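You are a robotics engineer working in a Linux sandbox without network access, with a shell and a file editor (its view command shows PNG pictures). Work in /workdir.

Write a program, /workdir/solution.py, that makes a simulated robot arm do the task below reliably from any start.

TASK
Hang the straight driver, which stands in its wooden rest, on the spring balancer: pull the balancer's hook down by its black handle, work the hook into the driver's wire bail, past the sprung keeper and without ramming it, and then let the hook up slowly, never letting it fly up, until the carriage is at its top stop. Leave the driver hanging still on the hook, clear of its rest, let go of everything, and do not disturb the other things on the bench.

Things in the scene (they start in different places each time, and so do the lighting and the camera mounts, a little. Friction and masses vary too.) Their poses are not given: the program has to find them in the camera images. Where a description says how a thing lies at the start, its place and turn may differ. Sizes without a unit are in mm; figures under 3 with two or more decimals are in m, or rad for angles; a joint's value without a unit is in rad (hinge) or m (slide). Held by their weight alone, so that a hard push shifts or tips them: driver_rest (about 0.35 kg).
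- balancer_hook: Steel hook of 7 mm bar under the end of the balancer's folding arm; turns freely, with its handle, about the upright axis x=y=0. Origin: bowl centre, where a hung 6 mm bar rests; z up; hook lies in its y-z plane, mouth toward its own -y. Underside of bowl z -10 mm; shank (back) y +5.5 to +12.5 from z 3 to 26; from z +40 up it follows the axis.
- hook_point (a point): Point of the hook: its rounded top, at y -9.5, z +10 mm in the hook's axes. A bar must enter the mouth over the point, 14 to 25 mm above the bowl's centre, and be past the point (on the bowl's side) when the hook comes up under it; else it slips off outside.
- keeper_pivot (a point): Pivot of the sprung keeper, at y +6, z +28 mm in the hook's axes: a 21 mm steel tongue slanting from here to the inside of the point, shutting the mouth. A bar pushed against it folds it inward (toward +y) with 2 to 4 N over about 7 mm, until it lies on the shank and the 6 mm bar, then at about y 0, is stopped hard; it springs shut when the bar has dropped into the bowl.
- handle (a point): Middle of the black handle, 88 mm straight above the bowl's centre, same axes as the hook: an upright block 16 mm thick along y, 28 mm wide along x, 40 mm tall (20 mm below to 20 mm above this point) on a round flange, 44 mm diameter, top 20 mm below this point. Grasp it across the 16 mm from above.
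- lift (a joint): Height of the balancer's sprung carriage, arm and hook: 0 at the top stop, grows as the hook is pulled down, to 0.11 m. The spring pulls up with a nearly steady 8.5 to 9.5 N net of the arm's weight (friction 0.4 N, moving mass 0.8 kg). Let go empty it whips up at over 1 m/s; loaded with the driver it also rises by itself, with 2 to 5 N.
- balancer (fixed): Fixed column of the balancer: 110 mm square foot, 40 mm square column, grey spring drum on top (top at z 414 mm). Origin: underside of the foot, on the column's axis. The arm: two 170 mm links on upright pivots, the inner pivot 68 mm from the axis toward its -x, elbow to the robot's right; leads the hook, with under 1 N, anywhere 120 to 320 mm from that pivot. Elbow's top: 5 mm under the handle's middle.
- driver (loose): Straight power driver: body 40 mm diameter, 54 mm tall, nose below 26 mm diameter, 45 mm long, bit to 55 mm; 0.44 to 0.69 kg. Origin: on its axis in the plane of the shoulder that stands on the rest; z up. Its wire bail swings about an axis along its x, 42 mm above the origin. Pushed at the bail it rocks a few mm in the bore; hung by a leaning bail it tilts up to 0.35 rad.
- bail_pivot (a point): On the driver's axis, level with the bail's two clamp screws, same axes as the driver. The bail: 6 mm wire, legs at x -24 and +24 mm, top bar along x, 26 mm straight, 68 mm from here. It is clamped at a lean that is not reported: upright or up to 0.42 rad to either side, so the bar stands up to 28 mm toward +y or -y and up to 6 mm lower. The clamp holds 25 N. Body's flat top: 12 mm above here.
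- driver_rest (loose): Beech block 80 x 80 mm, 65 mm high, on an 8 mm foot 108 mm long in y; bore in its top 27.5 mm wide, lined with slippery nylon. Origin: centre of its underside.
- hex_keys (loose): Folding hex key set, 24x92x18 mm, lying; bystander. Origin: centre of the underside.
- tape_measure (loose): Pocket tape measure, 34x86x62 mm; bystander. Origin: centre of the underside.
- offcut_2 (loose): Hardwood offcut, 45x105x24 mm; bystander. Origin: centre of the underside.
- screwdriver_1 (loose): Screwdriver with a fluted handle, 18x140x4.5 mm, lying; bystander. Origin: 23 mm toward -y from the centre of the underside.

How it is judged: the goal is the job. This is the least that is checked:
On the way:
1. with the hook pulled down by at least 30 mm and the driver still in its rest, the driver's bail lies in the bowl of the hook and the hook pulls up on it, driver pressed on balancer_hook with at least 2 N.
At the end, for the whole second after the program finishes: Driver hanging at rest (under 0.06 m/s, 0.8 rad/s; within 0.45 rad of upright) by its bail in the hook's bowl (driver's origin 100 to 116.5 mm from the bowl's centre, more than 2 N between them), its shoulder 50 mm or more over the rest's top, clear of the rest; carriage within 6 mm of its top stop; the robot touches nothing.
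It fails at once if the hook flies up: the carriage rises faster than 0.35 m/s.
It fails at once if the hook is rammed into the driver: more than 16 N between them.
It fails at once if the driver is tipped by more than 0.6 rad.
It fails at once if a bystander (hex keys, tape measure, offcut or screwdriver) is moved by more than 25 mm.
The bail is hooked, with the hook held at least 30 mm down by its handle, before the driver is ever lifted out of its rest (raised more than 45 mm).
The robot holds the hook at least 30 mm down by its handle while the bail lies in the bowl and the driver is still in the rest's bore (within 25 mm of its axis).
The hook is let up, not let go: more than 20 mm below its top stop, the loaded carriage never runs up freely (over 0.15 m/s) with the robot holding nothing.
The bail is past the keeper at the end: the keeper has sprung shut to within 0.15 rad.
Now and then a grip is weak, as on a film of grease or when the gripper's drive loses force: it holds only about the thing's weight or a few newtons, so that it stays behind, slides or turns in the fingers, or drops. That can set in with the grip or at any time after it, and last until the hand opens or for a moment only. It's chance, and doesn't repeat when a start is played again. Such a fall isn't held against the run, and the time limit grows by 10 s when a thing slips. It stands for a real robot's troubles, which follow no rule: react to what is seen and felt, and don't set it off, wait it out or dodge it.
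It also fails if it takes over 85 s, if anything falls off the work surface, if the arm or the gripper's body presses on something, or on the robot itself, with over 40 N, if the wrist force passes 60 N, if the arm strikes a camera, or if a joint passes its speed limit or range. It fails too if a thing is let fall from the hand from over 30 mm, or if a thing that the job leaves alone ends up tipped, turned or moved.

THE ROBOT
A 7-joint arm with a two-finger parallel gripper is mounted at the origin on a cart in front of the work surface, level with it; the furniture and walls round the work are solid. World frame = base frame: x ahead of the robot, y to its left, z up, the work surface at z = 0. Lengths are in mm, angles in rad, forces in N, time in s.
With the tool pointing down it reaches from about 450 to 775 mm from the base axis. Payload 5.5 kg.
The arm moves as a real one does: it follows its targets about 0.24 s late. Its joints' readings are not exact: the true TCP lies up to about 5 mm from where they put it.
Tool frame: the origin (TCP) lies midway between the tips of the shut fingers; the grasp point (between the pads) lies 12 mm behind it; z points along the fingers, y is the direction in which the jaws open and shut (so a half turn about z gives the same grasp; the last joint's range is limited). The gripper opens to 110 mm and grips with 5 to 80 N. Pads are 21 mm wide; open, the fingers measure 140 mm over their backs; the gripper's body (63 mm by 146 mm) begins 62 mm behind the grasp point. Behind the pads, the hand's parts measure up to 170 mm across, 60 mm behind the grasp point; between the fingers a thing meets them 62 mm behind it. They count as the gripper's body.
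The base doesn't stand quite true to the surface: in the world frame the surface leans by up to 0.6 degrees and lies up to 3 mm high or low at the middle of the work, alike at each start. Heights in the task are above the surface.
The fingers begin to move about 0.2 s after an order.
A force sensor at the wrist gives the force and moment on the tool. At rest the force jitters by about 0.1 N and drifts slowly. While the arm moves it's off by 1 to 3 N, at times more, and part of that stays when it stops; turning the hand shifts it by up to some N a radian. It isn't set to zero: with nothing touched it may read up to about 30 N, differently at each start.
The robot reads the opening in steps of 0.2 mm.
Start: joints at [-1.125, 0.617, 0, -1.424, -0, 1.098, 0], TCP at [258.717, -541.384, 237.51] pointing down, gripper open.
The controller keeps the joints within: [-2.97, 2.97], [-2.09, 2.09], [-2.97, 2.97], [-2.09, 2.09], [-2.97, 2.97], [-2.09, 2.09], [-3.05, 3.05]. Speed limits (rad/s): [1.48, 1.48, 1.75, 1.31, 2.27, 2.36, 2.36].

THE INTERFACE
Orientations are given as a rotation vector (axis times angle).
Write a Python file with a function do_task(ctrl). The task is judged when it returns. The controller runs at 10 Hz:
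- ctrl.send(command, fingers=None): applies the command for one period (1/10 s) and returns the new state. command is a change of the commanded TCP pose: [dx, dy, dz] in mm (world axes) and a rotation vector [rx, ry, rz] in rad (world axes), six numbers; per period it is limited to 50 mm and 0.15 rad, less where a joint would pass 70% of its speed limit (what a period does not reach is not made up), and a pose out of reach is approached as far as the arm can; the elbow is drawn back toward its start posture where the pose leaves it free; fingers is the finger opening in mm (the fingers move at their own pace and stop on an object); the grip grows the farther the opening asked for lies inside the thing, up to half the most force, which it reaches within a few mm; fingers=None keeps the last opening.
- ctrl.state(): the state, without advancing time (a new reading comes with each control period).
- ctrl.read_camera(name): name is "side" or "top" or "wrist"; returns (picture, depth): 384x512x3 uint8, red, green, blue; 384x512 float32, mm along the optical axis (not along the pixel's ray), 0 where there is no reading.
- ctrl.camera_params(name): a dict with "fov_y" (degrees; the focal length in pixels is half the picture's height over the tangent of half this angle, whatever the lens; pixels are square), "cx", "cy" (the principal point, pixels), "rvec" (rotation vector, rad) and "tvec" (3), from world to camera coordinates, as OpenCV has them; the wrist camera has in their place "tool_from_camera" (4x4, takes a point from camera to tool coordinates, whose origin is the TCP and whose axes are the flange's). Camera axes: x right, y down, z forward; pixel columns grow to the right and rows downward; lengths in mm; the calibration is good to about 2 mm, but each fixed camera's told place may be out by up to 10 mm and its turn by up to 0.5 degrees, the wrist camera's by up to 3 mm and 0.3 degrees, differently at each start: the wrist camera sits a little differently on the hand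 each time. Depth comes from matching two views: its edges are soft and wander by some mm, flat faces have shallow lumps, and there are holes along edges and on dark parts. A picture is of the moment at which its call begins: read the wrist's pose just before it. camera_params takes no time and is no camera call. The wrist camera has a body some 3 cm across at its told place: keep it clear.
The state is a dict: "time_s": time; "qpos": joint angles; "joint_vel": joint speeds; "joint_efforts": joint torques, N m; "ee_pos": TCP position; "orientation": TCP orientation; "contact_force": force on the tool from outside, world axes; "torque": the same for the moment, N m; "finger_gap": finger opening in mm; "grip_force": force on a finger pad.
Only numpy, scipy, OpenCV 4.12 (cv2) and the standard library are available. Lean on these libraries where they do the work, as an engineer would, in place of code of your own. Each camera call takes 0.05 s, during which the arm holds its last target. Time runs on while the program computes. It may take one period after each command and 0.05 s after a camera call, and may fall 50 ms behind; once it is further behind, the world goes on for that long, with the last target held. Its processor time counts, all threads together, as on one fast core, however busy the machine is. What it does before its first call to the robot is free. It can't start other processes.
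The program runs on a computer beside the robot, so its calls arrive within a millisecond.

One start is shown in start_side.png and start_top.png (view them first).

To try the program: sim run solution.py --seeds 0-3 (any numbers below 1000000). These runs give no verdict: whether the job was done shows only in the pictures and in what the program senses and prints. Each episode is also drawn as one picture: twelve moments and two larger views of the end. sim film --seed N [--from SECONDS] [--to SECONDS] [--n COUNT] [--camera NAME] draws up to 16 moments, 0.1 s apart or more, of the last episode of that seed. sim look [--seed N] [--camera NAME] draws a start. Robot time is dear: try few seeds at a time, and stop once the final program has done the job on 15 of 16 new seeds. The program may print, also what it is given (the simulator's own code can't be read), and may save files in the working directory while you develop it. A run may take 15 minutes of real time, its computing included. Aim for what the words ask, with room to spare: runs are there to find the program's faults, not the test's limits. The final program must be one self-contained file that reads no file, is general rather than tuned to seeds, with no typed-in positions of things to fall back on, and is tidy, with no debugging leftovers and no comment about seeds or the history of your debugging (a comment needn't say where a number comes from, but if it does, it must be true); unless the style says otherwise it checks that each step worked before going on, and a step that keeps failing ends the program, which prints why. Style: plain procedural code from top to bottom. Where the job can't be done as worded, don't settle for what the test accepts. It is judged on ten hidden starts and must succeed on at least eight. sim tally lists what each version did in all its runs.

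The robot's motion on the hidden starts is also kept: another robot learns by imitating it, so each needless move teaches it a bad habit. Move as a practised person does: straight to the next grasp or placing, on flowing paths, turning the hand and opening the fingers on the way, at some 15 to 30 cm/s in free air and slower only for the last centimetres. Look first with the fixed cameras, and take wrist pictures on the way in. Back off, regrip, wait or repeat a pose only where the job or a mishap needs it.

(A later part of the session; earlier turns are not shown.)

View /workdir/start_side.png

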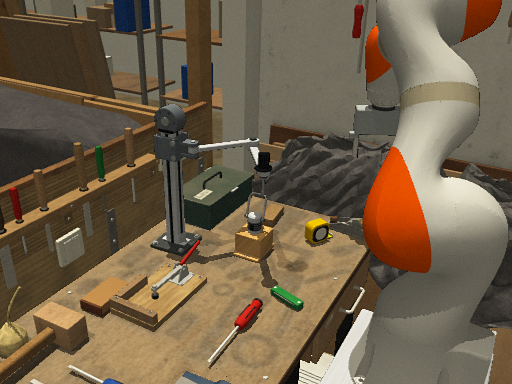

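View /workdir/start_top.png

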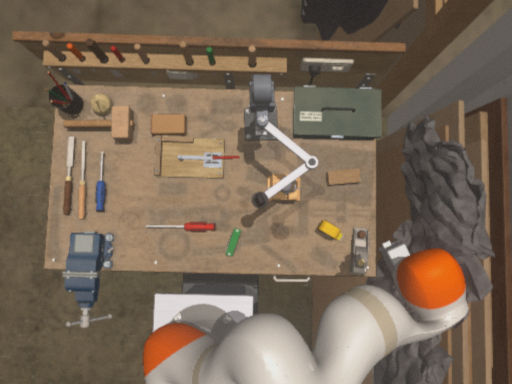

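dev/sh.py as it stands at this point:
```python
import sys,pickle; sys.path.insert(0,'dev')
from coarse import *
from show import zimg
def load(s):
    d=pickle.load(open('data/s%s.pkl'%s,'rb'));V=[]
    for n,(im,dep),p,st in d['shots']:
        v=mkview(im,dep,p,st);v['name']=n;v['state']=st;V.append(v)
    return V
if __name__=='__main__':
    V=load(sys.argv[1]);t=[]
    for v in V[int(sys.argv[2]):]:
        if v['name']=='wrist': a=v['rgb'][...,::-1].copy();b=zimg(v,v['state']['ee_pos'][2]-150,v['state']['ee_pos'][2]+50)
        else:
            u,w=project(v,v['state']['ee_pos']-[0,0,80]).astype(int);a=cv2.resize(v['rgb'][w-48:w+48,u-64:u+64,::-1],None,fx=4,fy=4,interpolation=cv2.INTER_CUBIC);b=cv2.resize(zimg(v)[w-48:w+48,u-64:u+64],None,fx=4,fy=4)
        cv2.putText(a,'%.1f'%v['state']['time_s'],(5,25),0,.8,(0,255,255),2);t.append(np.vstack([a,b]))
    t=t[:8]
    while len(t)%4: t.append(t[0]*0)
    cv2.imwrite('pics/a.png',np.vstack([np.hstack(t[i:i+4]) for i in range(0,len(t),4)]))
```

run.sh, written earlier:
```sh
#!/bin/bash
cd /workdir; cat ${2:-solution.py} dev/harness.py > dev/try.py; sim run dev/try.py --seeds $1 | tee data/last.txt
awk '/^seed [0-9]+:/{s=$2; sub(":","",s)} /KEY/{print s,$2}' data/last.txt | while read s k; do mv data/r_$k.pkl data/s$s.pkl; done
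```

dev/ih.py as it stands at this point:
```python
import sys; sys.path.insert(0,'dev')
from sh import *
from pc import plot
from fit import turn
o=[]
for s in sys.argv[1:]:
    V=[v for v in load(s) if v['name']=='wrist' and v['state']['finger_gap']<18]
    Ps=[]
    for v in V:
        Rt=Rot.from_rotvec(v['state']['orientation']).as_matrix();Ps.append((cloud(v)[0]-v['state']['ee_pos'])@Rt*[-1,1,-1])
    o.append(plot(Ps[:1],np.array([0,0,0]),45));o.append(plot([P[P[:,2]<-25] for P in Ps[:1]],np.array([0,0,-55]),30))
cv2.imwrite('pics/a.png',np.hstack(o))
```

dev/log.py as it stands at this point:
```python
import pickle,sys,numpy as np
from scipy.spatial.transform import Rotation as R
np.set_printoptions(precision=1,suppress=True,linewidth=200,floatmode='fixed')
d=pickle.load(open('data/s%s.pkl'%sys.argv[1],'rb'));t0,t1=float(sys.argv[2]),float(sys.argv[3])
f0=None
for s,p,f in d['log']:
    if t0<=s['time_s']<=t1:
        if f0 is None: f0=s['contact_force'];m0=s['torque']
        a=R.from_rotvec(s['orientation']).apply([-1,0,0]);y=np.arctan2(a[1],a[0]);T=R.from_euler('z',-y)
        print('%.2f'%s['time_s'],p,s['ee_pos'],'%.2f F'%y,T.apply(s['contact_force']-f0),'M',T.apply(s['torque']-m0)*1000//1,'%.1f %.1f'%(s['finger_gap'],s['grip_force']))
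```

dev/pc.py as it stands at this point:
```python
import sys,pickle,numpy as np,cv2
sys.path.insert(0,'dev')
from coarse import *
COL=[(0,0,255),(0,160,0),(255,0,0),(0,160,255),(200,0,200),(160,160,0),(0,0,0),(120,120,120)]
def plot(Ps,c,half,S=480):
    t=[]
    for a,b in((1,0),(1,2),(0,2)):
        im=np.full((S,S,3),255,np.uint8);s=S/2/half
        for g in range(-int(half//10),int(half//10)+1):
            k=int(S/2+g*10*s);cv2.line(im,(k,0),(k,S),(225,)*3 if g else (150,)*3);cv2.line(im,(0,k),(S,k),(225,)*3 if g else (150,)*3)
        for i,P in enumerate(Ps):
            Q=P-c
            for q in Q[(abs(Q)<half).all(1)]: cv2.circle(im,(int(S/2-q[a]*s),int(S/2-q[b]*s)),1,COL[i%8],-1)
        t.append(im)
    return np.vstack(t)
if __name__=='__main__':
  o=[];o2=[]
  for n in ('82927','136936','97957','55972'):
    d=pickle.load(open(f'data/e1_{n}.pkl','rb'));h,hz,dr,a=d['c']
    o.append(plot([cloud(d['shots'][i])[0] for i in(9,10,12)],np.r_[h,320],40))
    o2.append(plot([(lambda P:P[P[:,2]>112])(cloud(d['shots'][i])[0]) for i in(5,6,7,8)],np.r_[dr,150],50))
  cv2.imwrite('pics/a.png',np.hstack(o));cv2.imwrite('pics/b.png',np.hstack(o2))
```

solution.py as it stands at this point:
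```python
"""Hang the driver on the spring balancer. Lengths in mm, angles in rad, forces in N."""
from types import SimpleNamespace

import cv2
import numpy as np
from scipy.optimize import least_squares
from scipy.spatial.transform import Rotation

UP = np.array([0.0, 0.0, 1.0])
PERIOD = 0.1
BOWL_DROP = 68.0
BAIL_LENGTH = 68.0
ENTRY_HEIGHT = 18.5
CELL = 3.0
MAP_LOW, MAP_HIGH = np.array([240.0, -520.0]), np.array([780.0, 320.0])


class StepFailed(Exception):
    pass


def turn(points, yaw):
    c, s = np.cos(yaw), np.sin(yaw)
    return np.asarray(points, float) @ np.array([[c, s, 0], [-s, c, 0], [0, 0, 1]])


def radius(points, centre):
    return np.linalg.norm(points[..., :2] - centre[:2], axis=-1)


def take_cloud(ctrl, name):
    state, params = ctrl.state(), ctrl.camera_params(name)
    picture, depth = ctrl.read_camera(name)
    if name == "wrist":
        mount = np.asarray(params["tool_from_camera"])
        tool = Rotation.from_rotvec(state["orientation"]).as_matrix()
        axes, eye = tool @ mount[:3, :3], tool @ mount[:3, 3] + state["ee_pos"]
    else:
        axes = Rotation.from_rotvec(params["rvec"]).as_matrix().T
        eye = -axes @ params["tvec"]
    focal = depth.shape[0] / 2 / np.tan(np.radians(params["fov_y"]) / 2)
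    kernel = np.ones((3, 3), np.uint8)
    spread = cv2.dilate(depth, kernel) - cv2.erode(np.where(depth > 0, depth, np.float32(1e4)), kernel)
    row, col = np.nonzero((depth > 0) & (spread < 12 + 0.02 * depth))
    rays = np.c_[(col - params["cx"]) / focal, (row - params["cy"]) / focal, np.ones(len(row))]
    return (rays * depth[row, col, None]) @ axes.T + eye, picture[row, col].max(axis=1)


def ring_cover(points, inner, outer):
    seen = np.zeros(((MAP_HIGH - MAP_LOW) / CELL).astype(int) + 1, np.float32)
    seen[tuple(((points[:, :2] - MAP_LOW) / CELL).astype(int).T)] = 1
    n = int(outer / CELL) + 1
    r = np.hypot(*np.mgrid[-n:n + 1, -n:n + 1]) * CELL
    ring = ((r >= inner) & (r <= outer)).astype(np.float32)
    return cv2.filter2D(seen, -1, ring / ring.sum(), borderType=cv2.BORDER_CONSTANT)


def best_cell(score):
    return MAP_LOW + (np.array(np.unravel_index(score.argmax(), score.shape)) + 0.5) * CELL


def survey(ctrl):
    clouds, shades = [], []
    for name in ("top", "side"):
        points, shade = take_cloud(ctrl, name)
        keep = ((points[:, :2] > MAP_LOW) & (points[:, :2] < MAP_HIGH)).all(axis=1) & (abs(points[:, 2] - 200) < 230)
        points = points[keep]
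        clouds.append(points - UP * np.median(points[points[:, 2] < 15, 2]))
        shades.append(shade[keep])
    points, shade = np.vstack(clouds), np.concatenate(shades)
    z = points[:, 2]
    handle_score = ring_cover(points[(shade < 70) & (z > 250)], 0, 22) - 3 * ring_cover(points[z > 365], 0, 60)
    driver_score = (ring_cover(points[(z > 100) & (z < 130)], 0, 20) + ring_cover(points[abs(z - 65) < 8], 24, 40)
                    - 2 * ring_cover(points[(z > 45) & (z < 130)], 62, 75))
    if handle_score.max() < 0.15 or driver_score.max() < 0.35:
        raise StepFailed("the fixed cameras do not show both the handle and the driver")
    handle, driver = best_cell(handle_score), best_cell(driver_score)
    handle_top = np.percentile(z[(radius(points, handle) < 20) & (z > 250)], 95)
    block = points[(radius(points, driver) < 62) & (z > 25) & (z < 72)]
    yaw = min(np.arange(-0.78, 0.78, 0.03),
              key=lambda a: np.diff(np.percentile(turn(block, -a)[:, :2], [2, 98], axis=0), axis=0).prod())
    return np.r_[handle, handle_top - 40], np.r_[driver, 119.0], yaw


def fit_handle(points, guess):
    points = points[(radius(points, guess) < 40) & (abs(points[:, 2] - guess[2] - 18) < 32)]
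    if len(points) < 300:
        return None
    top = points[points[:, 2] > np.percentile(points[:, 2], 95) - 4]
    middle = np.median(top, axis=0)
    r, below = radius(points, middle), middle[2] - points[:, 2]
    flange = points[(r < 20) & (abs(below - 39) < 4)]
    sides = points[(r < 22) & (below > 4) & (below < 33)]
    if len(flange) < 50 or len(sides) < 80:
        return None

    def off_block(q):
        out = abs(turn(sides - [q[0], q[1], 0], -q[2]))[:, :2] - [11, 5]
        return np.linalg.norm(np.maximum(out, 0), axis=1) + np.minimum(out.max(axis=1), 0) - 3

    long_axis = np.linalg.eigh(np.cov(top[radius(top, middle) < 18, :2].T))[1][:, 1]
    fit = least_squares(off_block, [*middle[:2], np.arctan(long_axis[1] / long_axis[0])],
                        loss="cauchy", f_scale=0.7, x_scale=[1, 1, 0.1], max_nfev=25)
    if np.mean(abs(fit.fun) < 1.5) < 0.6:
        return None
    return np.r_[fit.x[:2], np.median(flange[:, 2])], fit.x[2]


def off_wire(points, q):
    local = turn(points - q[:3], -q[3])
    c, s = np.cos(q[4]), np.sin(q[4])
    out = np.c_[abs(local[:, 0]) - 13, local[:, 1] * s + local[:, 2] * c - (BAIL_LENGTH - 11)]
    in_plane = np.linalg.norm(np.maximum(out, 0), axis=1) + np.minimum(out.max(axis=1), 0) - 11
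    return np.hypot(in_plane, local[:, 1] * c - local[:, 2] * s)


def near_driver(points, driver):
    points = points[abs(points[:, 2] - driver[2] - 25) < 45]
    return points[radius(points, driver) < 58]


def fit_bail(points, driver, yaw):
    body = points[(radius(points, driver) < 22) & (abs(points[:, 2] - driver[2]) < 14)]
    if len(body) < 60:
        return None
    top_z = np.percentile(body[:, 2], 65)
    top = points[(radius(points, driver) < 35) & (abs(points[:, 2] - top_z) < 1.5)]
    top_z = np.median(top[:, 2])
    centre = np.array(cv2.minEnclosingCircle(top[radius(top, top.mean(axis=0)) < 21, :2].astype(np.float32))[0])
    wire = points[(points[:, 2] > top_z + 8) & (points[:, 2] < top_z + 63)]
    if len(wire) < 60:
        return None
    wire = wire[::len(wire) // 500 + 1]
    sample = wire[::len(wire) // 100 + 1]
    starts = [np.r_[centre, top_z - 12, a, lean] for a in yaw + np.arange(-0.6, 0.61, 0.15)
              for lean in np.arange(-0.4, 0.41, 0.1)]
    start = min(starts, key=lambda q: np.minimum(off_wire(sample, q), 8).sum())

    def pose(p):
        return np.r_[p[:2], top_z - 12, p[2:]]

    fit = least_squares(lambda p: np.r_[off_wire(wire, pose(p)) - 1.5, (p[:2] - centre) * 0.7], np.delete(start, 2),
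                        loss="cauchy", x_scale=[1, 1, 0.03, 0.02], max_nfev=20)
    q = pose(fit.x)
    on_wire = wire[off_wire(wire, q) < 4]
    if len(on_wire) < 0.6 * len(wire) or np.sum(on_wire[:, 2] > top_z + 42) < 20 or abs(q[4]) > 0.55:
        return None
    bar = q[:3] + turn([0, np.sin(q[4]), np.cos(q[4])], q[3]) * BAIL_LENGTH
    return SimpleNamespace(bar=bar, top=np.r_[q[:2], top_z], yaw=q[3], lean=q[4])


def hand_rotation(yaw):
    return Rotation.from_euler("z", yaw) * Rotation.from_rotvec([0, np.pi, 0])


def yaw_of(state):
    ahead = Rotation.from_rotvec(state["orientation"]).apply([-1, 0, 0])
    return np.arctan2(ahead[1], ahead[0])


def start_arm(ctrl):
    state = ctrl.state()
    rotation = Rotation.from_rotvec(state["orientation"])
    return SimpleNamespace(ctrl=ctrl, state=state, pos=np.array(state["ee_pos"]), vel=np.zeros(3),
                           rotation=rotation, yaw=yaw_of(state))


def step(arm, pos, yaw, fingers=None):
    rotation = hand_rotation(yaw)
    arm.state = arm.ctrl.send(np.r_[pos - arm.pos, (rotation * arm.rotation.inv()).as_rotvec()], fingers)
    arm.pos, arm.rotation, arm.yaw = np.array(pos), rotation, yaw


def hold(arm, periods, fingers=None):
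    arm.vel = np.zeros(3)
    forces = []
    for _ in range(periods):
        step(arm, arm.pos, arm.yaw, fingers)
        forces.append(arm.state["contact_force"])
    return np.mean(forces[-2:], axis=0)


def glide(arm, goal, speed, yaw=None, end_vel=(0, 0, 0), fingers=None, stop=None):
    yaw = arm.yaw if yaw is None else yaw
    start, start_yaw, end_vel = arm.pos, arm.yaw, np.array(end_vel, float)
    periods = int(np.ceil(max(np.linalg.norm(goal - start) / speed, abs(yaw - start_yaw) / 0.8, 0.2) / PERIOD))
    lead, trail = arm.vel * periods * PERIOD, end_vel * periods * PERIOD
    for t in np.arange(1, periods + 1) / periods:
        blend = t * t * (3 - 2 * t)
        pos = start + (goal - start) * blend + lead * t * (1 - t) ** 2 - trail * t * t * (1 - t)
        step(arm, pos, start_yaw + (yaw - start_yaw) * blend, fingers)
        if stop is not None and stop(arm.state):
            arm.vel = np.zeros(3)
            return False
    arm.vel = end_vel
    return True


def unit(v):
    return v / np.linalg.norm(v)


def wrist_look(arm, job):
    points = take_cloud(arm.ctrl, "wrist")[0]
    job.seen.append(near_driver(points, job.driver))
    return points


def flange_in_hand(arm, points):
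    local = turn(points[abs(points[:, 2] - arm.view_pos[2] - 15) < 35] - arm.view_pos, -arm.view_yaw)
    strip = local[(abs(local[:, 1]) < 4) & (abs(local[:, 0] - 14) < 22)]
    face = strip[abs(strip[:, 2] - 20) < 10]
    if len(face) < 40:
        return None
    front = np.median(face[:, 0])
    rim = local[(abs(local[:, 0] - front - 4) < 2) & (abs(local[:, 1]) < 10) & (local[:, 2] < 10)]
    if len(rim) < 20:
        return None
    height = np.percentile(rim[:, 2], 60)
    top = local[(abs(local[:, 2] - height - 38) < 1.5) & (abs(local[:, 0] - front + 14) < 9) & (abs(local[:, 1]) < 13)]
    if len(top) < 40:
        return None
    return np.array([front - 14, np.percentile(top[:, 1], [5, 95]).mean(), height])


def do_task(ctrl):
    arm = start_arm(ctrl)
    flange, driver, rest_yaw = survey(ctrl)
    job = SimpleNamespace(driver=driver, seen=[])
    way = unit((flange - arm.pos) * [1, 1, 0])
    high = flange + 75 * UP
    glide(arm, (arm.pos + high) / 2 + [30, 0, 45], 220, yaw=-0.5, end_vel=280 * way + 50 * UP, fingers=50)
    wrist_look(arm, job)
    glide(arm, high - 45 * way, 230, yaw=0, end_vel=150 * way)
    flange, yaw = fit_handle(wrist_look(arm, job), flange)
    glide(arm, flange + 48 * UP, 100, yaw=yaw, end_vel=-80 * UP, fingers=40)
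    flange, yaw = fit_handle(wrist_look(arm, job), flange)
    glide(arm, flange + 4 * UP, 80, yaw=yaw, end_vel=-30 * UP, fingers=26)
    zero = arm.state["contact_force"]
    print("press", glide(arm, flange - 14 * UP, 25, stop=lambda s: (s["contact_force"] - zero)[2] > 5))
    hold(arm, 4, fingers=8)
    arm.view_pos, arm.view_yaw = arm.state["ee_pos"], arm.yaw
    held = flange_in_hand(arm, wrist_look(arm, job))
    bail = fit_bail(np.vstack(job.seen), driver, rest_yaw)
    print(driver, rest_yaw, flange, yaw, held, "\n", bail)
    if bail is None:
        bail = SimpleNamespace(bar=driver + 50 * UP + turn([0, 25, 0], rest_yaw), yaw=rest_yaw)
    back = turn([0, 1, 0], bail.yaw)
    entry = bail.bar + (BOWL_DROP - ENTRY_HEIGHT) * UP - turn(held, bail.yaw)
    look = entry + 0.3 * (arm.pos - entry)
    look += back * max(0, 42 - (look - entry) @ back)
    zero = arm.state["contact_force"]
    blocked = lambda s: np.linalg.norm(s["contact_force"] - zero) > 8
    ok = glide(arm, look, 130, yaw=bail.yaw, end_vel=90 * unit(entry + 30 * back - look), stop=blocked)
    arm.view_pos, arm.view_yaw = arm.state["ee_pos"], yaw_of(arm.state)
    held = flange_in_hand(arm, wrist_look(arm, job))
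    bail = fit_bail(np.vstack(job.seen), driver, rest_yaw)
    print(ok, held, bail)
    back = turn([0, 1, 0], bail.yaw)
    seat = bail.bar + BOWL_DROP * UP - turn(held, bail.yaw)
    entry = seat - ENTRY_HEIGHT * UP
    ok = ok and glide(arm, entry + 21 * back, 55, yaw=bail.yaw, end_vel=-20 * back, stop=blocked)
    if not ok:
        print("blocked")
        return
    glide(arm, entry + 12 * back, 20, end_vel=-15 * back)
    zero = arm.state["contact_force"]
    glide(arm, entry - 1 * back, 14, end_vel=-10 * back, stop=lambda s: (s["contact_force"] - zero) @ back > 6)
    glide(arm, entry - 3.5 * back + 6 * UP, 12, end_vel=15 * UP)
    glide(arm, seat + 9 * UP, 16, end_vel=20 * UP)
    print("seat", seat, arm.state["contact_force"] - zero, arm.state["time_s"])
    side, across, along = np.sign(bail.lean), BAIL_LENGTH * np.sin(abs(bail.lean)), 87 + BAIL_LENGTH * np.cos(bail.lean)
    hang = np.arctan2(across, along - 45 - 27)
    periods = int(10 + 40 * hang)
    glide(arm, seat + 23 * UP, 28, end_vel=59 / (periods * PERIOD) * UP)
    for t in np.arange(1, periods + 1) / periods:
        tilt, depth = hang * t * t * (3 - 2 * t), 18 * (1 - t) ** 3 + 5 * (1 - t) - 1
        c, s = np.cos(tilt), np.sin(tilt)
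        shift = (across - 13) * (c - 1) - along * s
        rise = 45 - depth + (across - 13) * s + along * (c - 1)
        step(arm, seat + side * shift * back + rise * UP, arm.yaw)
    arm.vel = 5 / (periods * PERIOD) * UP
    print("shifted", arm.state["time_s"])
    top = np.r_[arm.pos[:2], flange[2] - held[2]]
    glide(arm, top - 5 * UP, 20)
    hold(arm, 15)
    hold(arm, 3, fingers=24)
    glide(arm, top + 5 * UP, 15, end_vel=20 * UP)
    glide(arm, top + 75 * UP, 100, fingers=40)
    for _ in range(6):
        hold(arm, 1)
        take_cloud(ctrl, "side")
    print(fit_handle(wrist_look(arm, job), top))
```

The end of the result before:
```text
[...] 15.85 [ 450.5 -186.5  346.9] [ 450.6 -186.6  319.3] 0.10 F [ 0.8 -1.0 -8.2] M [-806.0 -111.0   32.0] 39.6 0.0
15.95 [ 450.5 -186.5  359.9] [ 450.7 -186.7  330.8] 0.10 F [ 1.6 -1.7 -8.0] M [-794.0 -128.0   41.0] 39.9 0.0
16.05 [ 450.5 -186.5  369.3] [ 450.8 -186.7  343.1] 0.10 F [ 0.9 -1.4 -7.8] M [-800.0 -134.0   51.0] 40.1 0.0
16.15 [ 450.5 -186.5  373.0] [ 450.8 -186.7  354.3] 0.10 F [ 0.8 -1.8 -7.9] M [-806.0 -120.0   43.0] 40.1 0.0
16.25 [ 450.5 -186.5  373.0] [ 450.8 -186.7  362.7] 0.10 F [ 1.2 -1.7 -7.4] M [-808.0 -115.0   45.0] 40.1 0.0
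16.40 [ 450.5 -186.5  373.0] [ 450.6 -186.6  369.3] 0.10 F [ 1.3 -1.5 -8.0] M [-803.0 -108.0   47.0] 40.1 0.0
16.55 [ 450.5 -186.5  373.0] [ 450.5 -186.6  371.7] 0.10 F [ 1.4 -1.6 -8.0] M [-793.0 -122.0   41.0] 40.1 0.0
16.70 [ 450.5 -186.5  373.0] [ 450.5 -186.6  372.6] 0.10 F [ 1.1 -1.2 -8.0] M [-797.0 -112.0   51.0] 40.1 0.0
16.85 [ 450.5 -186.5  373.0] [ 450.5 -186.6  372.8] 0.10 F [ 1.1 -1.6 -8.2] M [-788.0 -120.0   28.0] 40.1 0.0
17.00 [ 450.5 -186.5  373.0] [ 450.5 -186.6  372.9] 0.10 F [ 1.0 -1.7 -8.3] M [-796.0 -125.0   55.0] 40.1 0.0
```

```bash
cd /workdir; sim film --seed 2 --from 6.5 --to 17 --n 16 --camera side; cat > dev/end.py <<'E'
import sys; sys.path.insert(0,'dev')
from sh import *
t=[]
for s in sys.argv[1:]:
    V=[v for v in load(s) if v['name']=='side'];v=V[-1]
    u,w=project(v,np.r_[v['state']['ee_pos'][:2],170]).astype(int)
    for x in (V[0],v):
        a=cv2.resize(np.pad(x['rgb'],((80,80),(80,80),(0,0)))[w:w+160,u+40:u+120,::-1],None,fx=3,fy=3,interpolation=cv2.INTER_CUBIC);cv2.putText(a,s,(5,25),0,.8,(0,255,255),2);t.append(a)
n=min(8,len(t))
while len(t)%n: t.append(t[0]*0)
cv2.imwrite('pics/a.png',np.vstack([np.hstack(t[i:i+n]) for i in range(0,len(t),n)]))
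E
python3 dev/end.py 2; ls -t pics | head -3
```

View /workdir/pics/a.png

```text
picture: /workdir/pics/part_0_2.png
a.png
part_0_2.png
film_31_2.png
```

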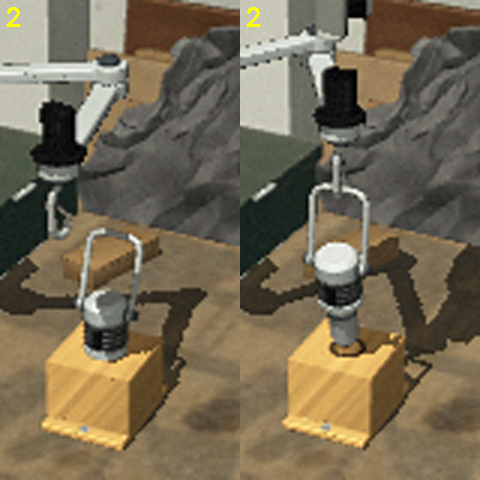

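```bash
cd /workdir; sed -i 's/^    for _ in range(6):/    for _ in range(1):/; s/^    hold(arm, 15)/    hold(arm, 1)/' solution.py; for s in 20 13 22 11; do dev/run.sh $s | grep -v -e KEY -e drawn -e '1 run' -e printed; done; python3 dev/end.py 20 13 22 11
cat > dev/fp.py <<'E'
import pickle,sys,numpy as np,cv2
from scipy.spatial.transform import Rotation as R
rows=[]
for n in sys.argv[1:]:
    d=pickle.load(open('data/s%s.pkl'%n,'rb'));L=d['log'];im=np.full((300,950,3),255,np.uint8)
    t=np.array([s['time_s'] for s,_,_ in L]);F=np.array([s['contact_force'] for s,_,_ in L]);g=np.array([s['finger_gap'] for s,_,_ in L]);gf=np.array([s['grip_force'] for s,_,_ in L])
    a=np.array([R.from_rotvec(s['orientation']).apply([-1,0,0]) for s,_,_ in L]);y=np.arctan2(a[:,1],a[:,0]);P=np.array([s['ee_pos'] for s,_,_ in L])
    k=np.argmax(gf>2);F=F-F[k-4:k-1].mean(0);F=R.from_euler('z',-y[:,None]).apply(F);sc=940/max(16,t[-1])
    for v in range(-6,14,2): cv2.line(im,(0,200-v*14),(950,200-v*14),(225,)*3 if v else (120,)*3)
    for v in range(0,int(t[-1])+1): cv2.line(im,(int(v*sc),0),(int(v*sc),300),(225,)*3 if v%5 else (150,)*3)
    sp=np.r_[0,np.linalg.norm(np.diff(P,axis=0),axis=1)/np.diff(t)]
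    for v,c in((F[:,0],(0,0,255)),(F[:,1],(0,160,0)),(F[:,2],(255,0,0)),((P[:,2]-280)/12,(0,0,0)),(gf/10-7,(200,0,200)),(sp/25-7,(0,170,255))):
        cv2.polylines(im,[np.c_[t*sc,200-v*14].astype(np.int32)],False,c,1,cv2.LINE_AA)
    cv2.putText(im,n,(5,25),0,.8,(0,0,0),2);rows.append(im)
if len(rows)%2: rows.append(rows[0]*0)
cv2.imwrite('pics/b.png',np.vstack([np.hstack(rows[i:i+2]) for i in range(0,len(rows),2)]))
E
python3 dev/fp.py 20 13 22 11
```

View /workdir/pics/a.png

View /workdir/pics/b.png

```text
seed 20: ran (15.4 s, 0.05 s of it while the program computed)
  peaks (forces smoothed over 0.04 s; joint_speed as a share of its limit): {'wrist_N': 9.71, 'joint_speed': 0.46}
    press False
    [ 511.5 -233.5  119. ] 6.661338147750939e-16 [ 434.49 -102.21  300.36] -0.5312323834374209 [0.86 0.   2.02] 
     namespace(bar=array([ 505.78, -230.67,  169.29]), top=array([ 505.86, -235.21,  113.44]), yaw=np.float64(0.018161571883630042), lean=np.float64(0.06690980479293734))
    True [ 0.83 -0.25  1.89] namespace(bar=array([ 506.16, -230.78,  169.31]), top=array([ 506.22, -234.55,  113.41]), yaw=np.float64(0.016294309628486263), lean=np.float64(0.055450180488797476))
    seat [ 505.32 -230.54  235.42] [ 0.24 -1.55 -6.11] 9.8
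    shifted 11.4
    (array([ 505.28, -234.18,  298.68]), np.float64(-0.007426628140833153))
seed 13: ran (16.65 s)
  peaks (forces smoothed over 0.04 s; joint_speed as a share of its limit): {'wrist_N': 9.57, 'joint_speed': 0.26}
    press False
    [ 388.5 -305.5  119. ] -0.14999999999999947 [469.11 -46.14 300.56] -0.1003872161438349 [-0.32 -1.55  3.01] 
     namespace(bar=array([ 385.52, -318.77,  171.23]), top=array([ 385.79, -316.32,  115.27]), yaw=np.float64(-0.10866239672791046), lean=np.float64(-0.03627423340623928))
    True [-0.31 -1.69  3.2 ] namespace(bar=array([ 386.32, -318.21,  171.04]), top=array([ 386.63, -315.46,  115.09]), yaw=np.float64(-0.11000378557265815), lean=np.float64(-0.04071956252249327))
    seat [ 386.82 -316.57  235.83] [-1.61 -0.71 -7.66] 11.15
    shifted 12.75
    (array([ 386.07, -310.21,  299.39]), np.float64(-0.047719395144136645))
seed 22: ran (16.95 s)
  peaks (forces smoothed over 0.04 s; joint_speed as a share of its limit): {'wrist_N': 11.05, 'joint_speed': 0.25}
    press False
    [ 526.5 -425.5  119. ] 0.030000000000000693 [ 425.05 -105.22  298.28] 0.3584318961278405 [ 0.2  -0.45  0.8 ] 
     namespace(bar=array([ 526.44, -418.94,  165.19]), top=array([ 526.44, -423.03,  109.31]), yaw=np.float64(-0.00012754766659921565), lean=np.float64(0.06021625841431018))
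    True [ 0.34 -0.32  0.15] namespace(bar=array([ 528.47, -418.82,  165.69]), top=array([ 528.53, -420.89,  109.72]), yaw=np.float64(0.02920100996279231), lean=np.float64(0.030461309565013018))
    seat [ 528.12 -418.51  233.54] [-1.   -1.37 -5.41] 11.35
    shifted 12.95
    (array([ 527.53, -419.19,  294.87]), np.float64(-0.03454661870358314))
seed 11: ran (16.65 s)
  peaks (forces smoothed over 0.04 s; joint_speed as a share of its limit): {'wrist_N': 10.36, 'joint_speed': 0.43}
    press False
    [ 316.5 -278.5  119. ] -0.14999999999999947 [430.74 -53.16 298.69] -0.503085369158842 [0.47 1.41 0.53] 
     namespace(bar=array([ 327.18, -267.15,  170.16]), top=array([ 325.1 , -276.43,  114.83]), yaw=np.float64(-0.22033313345049363), lean=np.float64(0.14020262899596947))
    True [0.55 1.38 0.85] namespace(bar=array([ 327.36, -266.63,  169.81]), top=array([ 325.15, -276.51,  114.57]), yaw=np.float64(-0.2204386506549599), lean=np.float64(0.14952383497915933))
    seat [ 326.53 -267.86  236.96] [-1.05 -0.64 -5.97] 10.75
    shifted 12.75
    (array([ 322.32, -283.59,  297.99]), np.float64(-0.16650920363043686))
```

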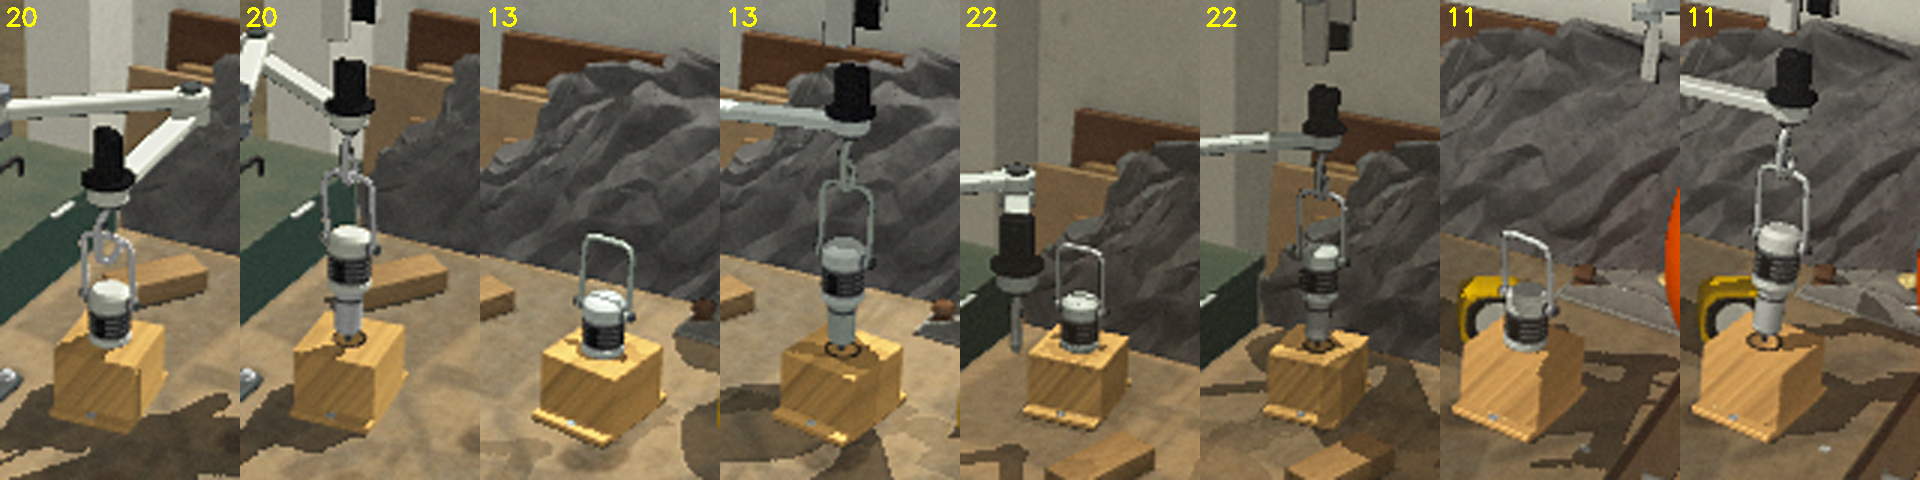

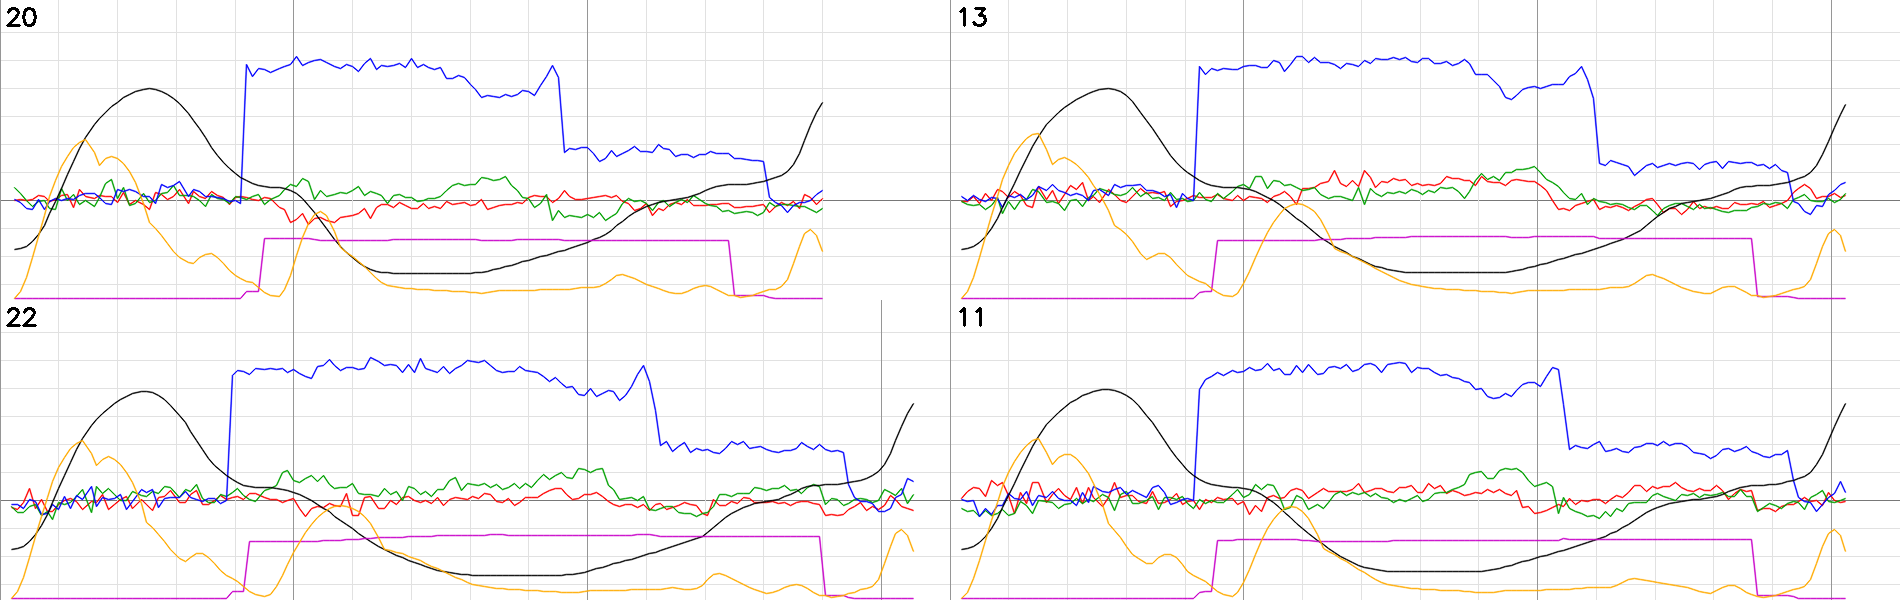

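```bash
cd /workdir; cat > dev/ih2.py <<'E'
import sys; sys.path.insert(0,'dev');sys.path.insert(0,'.')
from sh import *
from pc import plot
o=[]
for s in sys.argv[1:]:
    V=[v for v in load(s) if v['name']=='wrist' and v['state']['finger_gap']<18];v=V[0]
    Rt=Rot.from_rotvec(v['state']['orientation']).as_matrix();P=(cloud(v)[0]-v['state']['ee_pos'])@Rt*[-1,1,-1]
    a=plot([P[P[:,2]<-25]],np.array([0,0,-55]),30,270)[270:540]
    b=cv2.resize(v['rgb'][195:240,210:255,::-1],None,fx=6,fy=6,interpolation=cv2.INTER_CUBIC)
    c=cv2.resize(zimg(v,v['state']['ee_pos'][2]-90,v['state']['ee_pos'][2]+10)[195:240,210:255],None,fx=6,fy=6,interpolation=cv2.INTER_NEAREST)
    o.append(np.vstack([a,b,c]))
cv2.imwrite('pics/a.png',np.hstack(o))
E
python3 dev/ih2.py 3 19 2 20 13 22 11
```

View /workdir/pics/a.png

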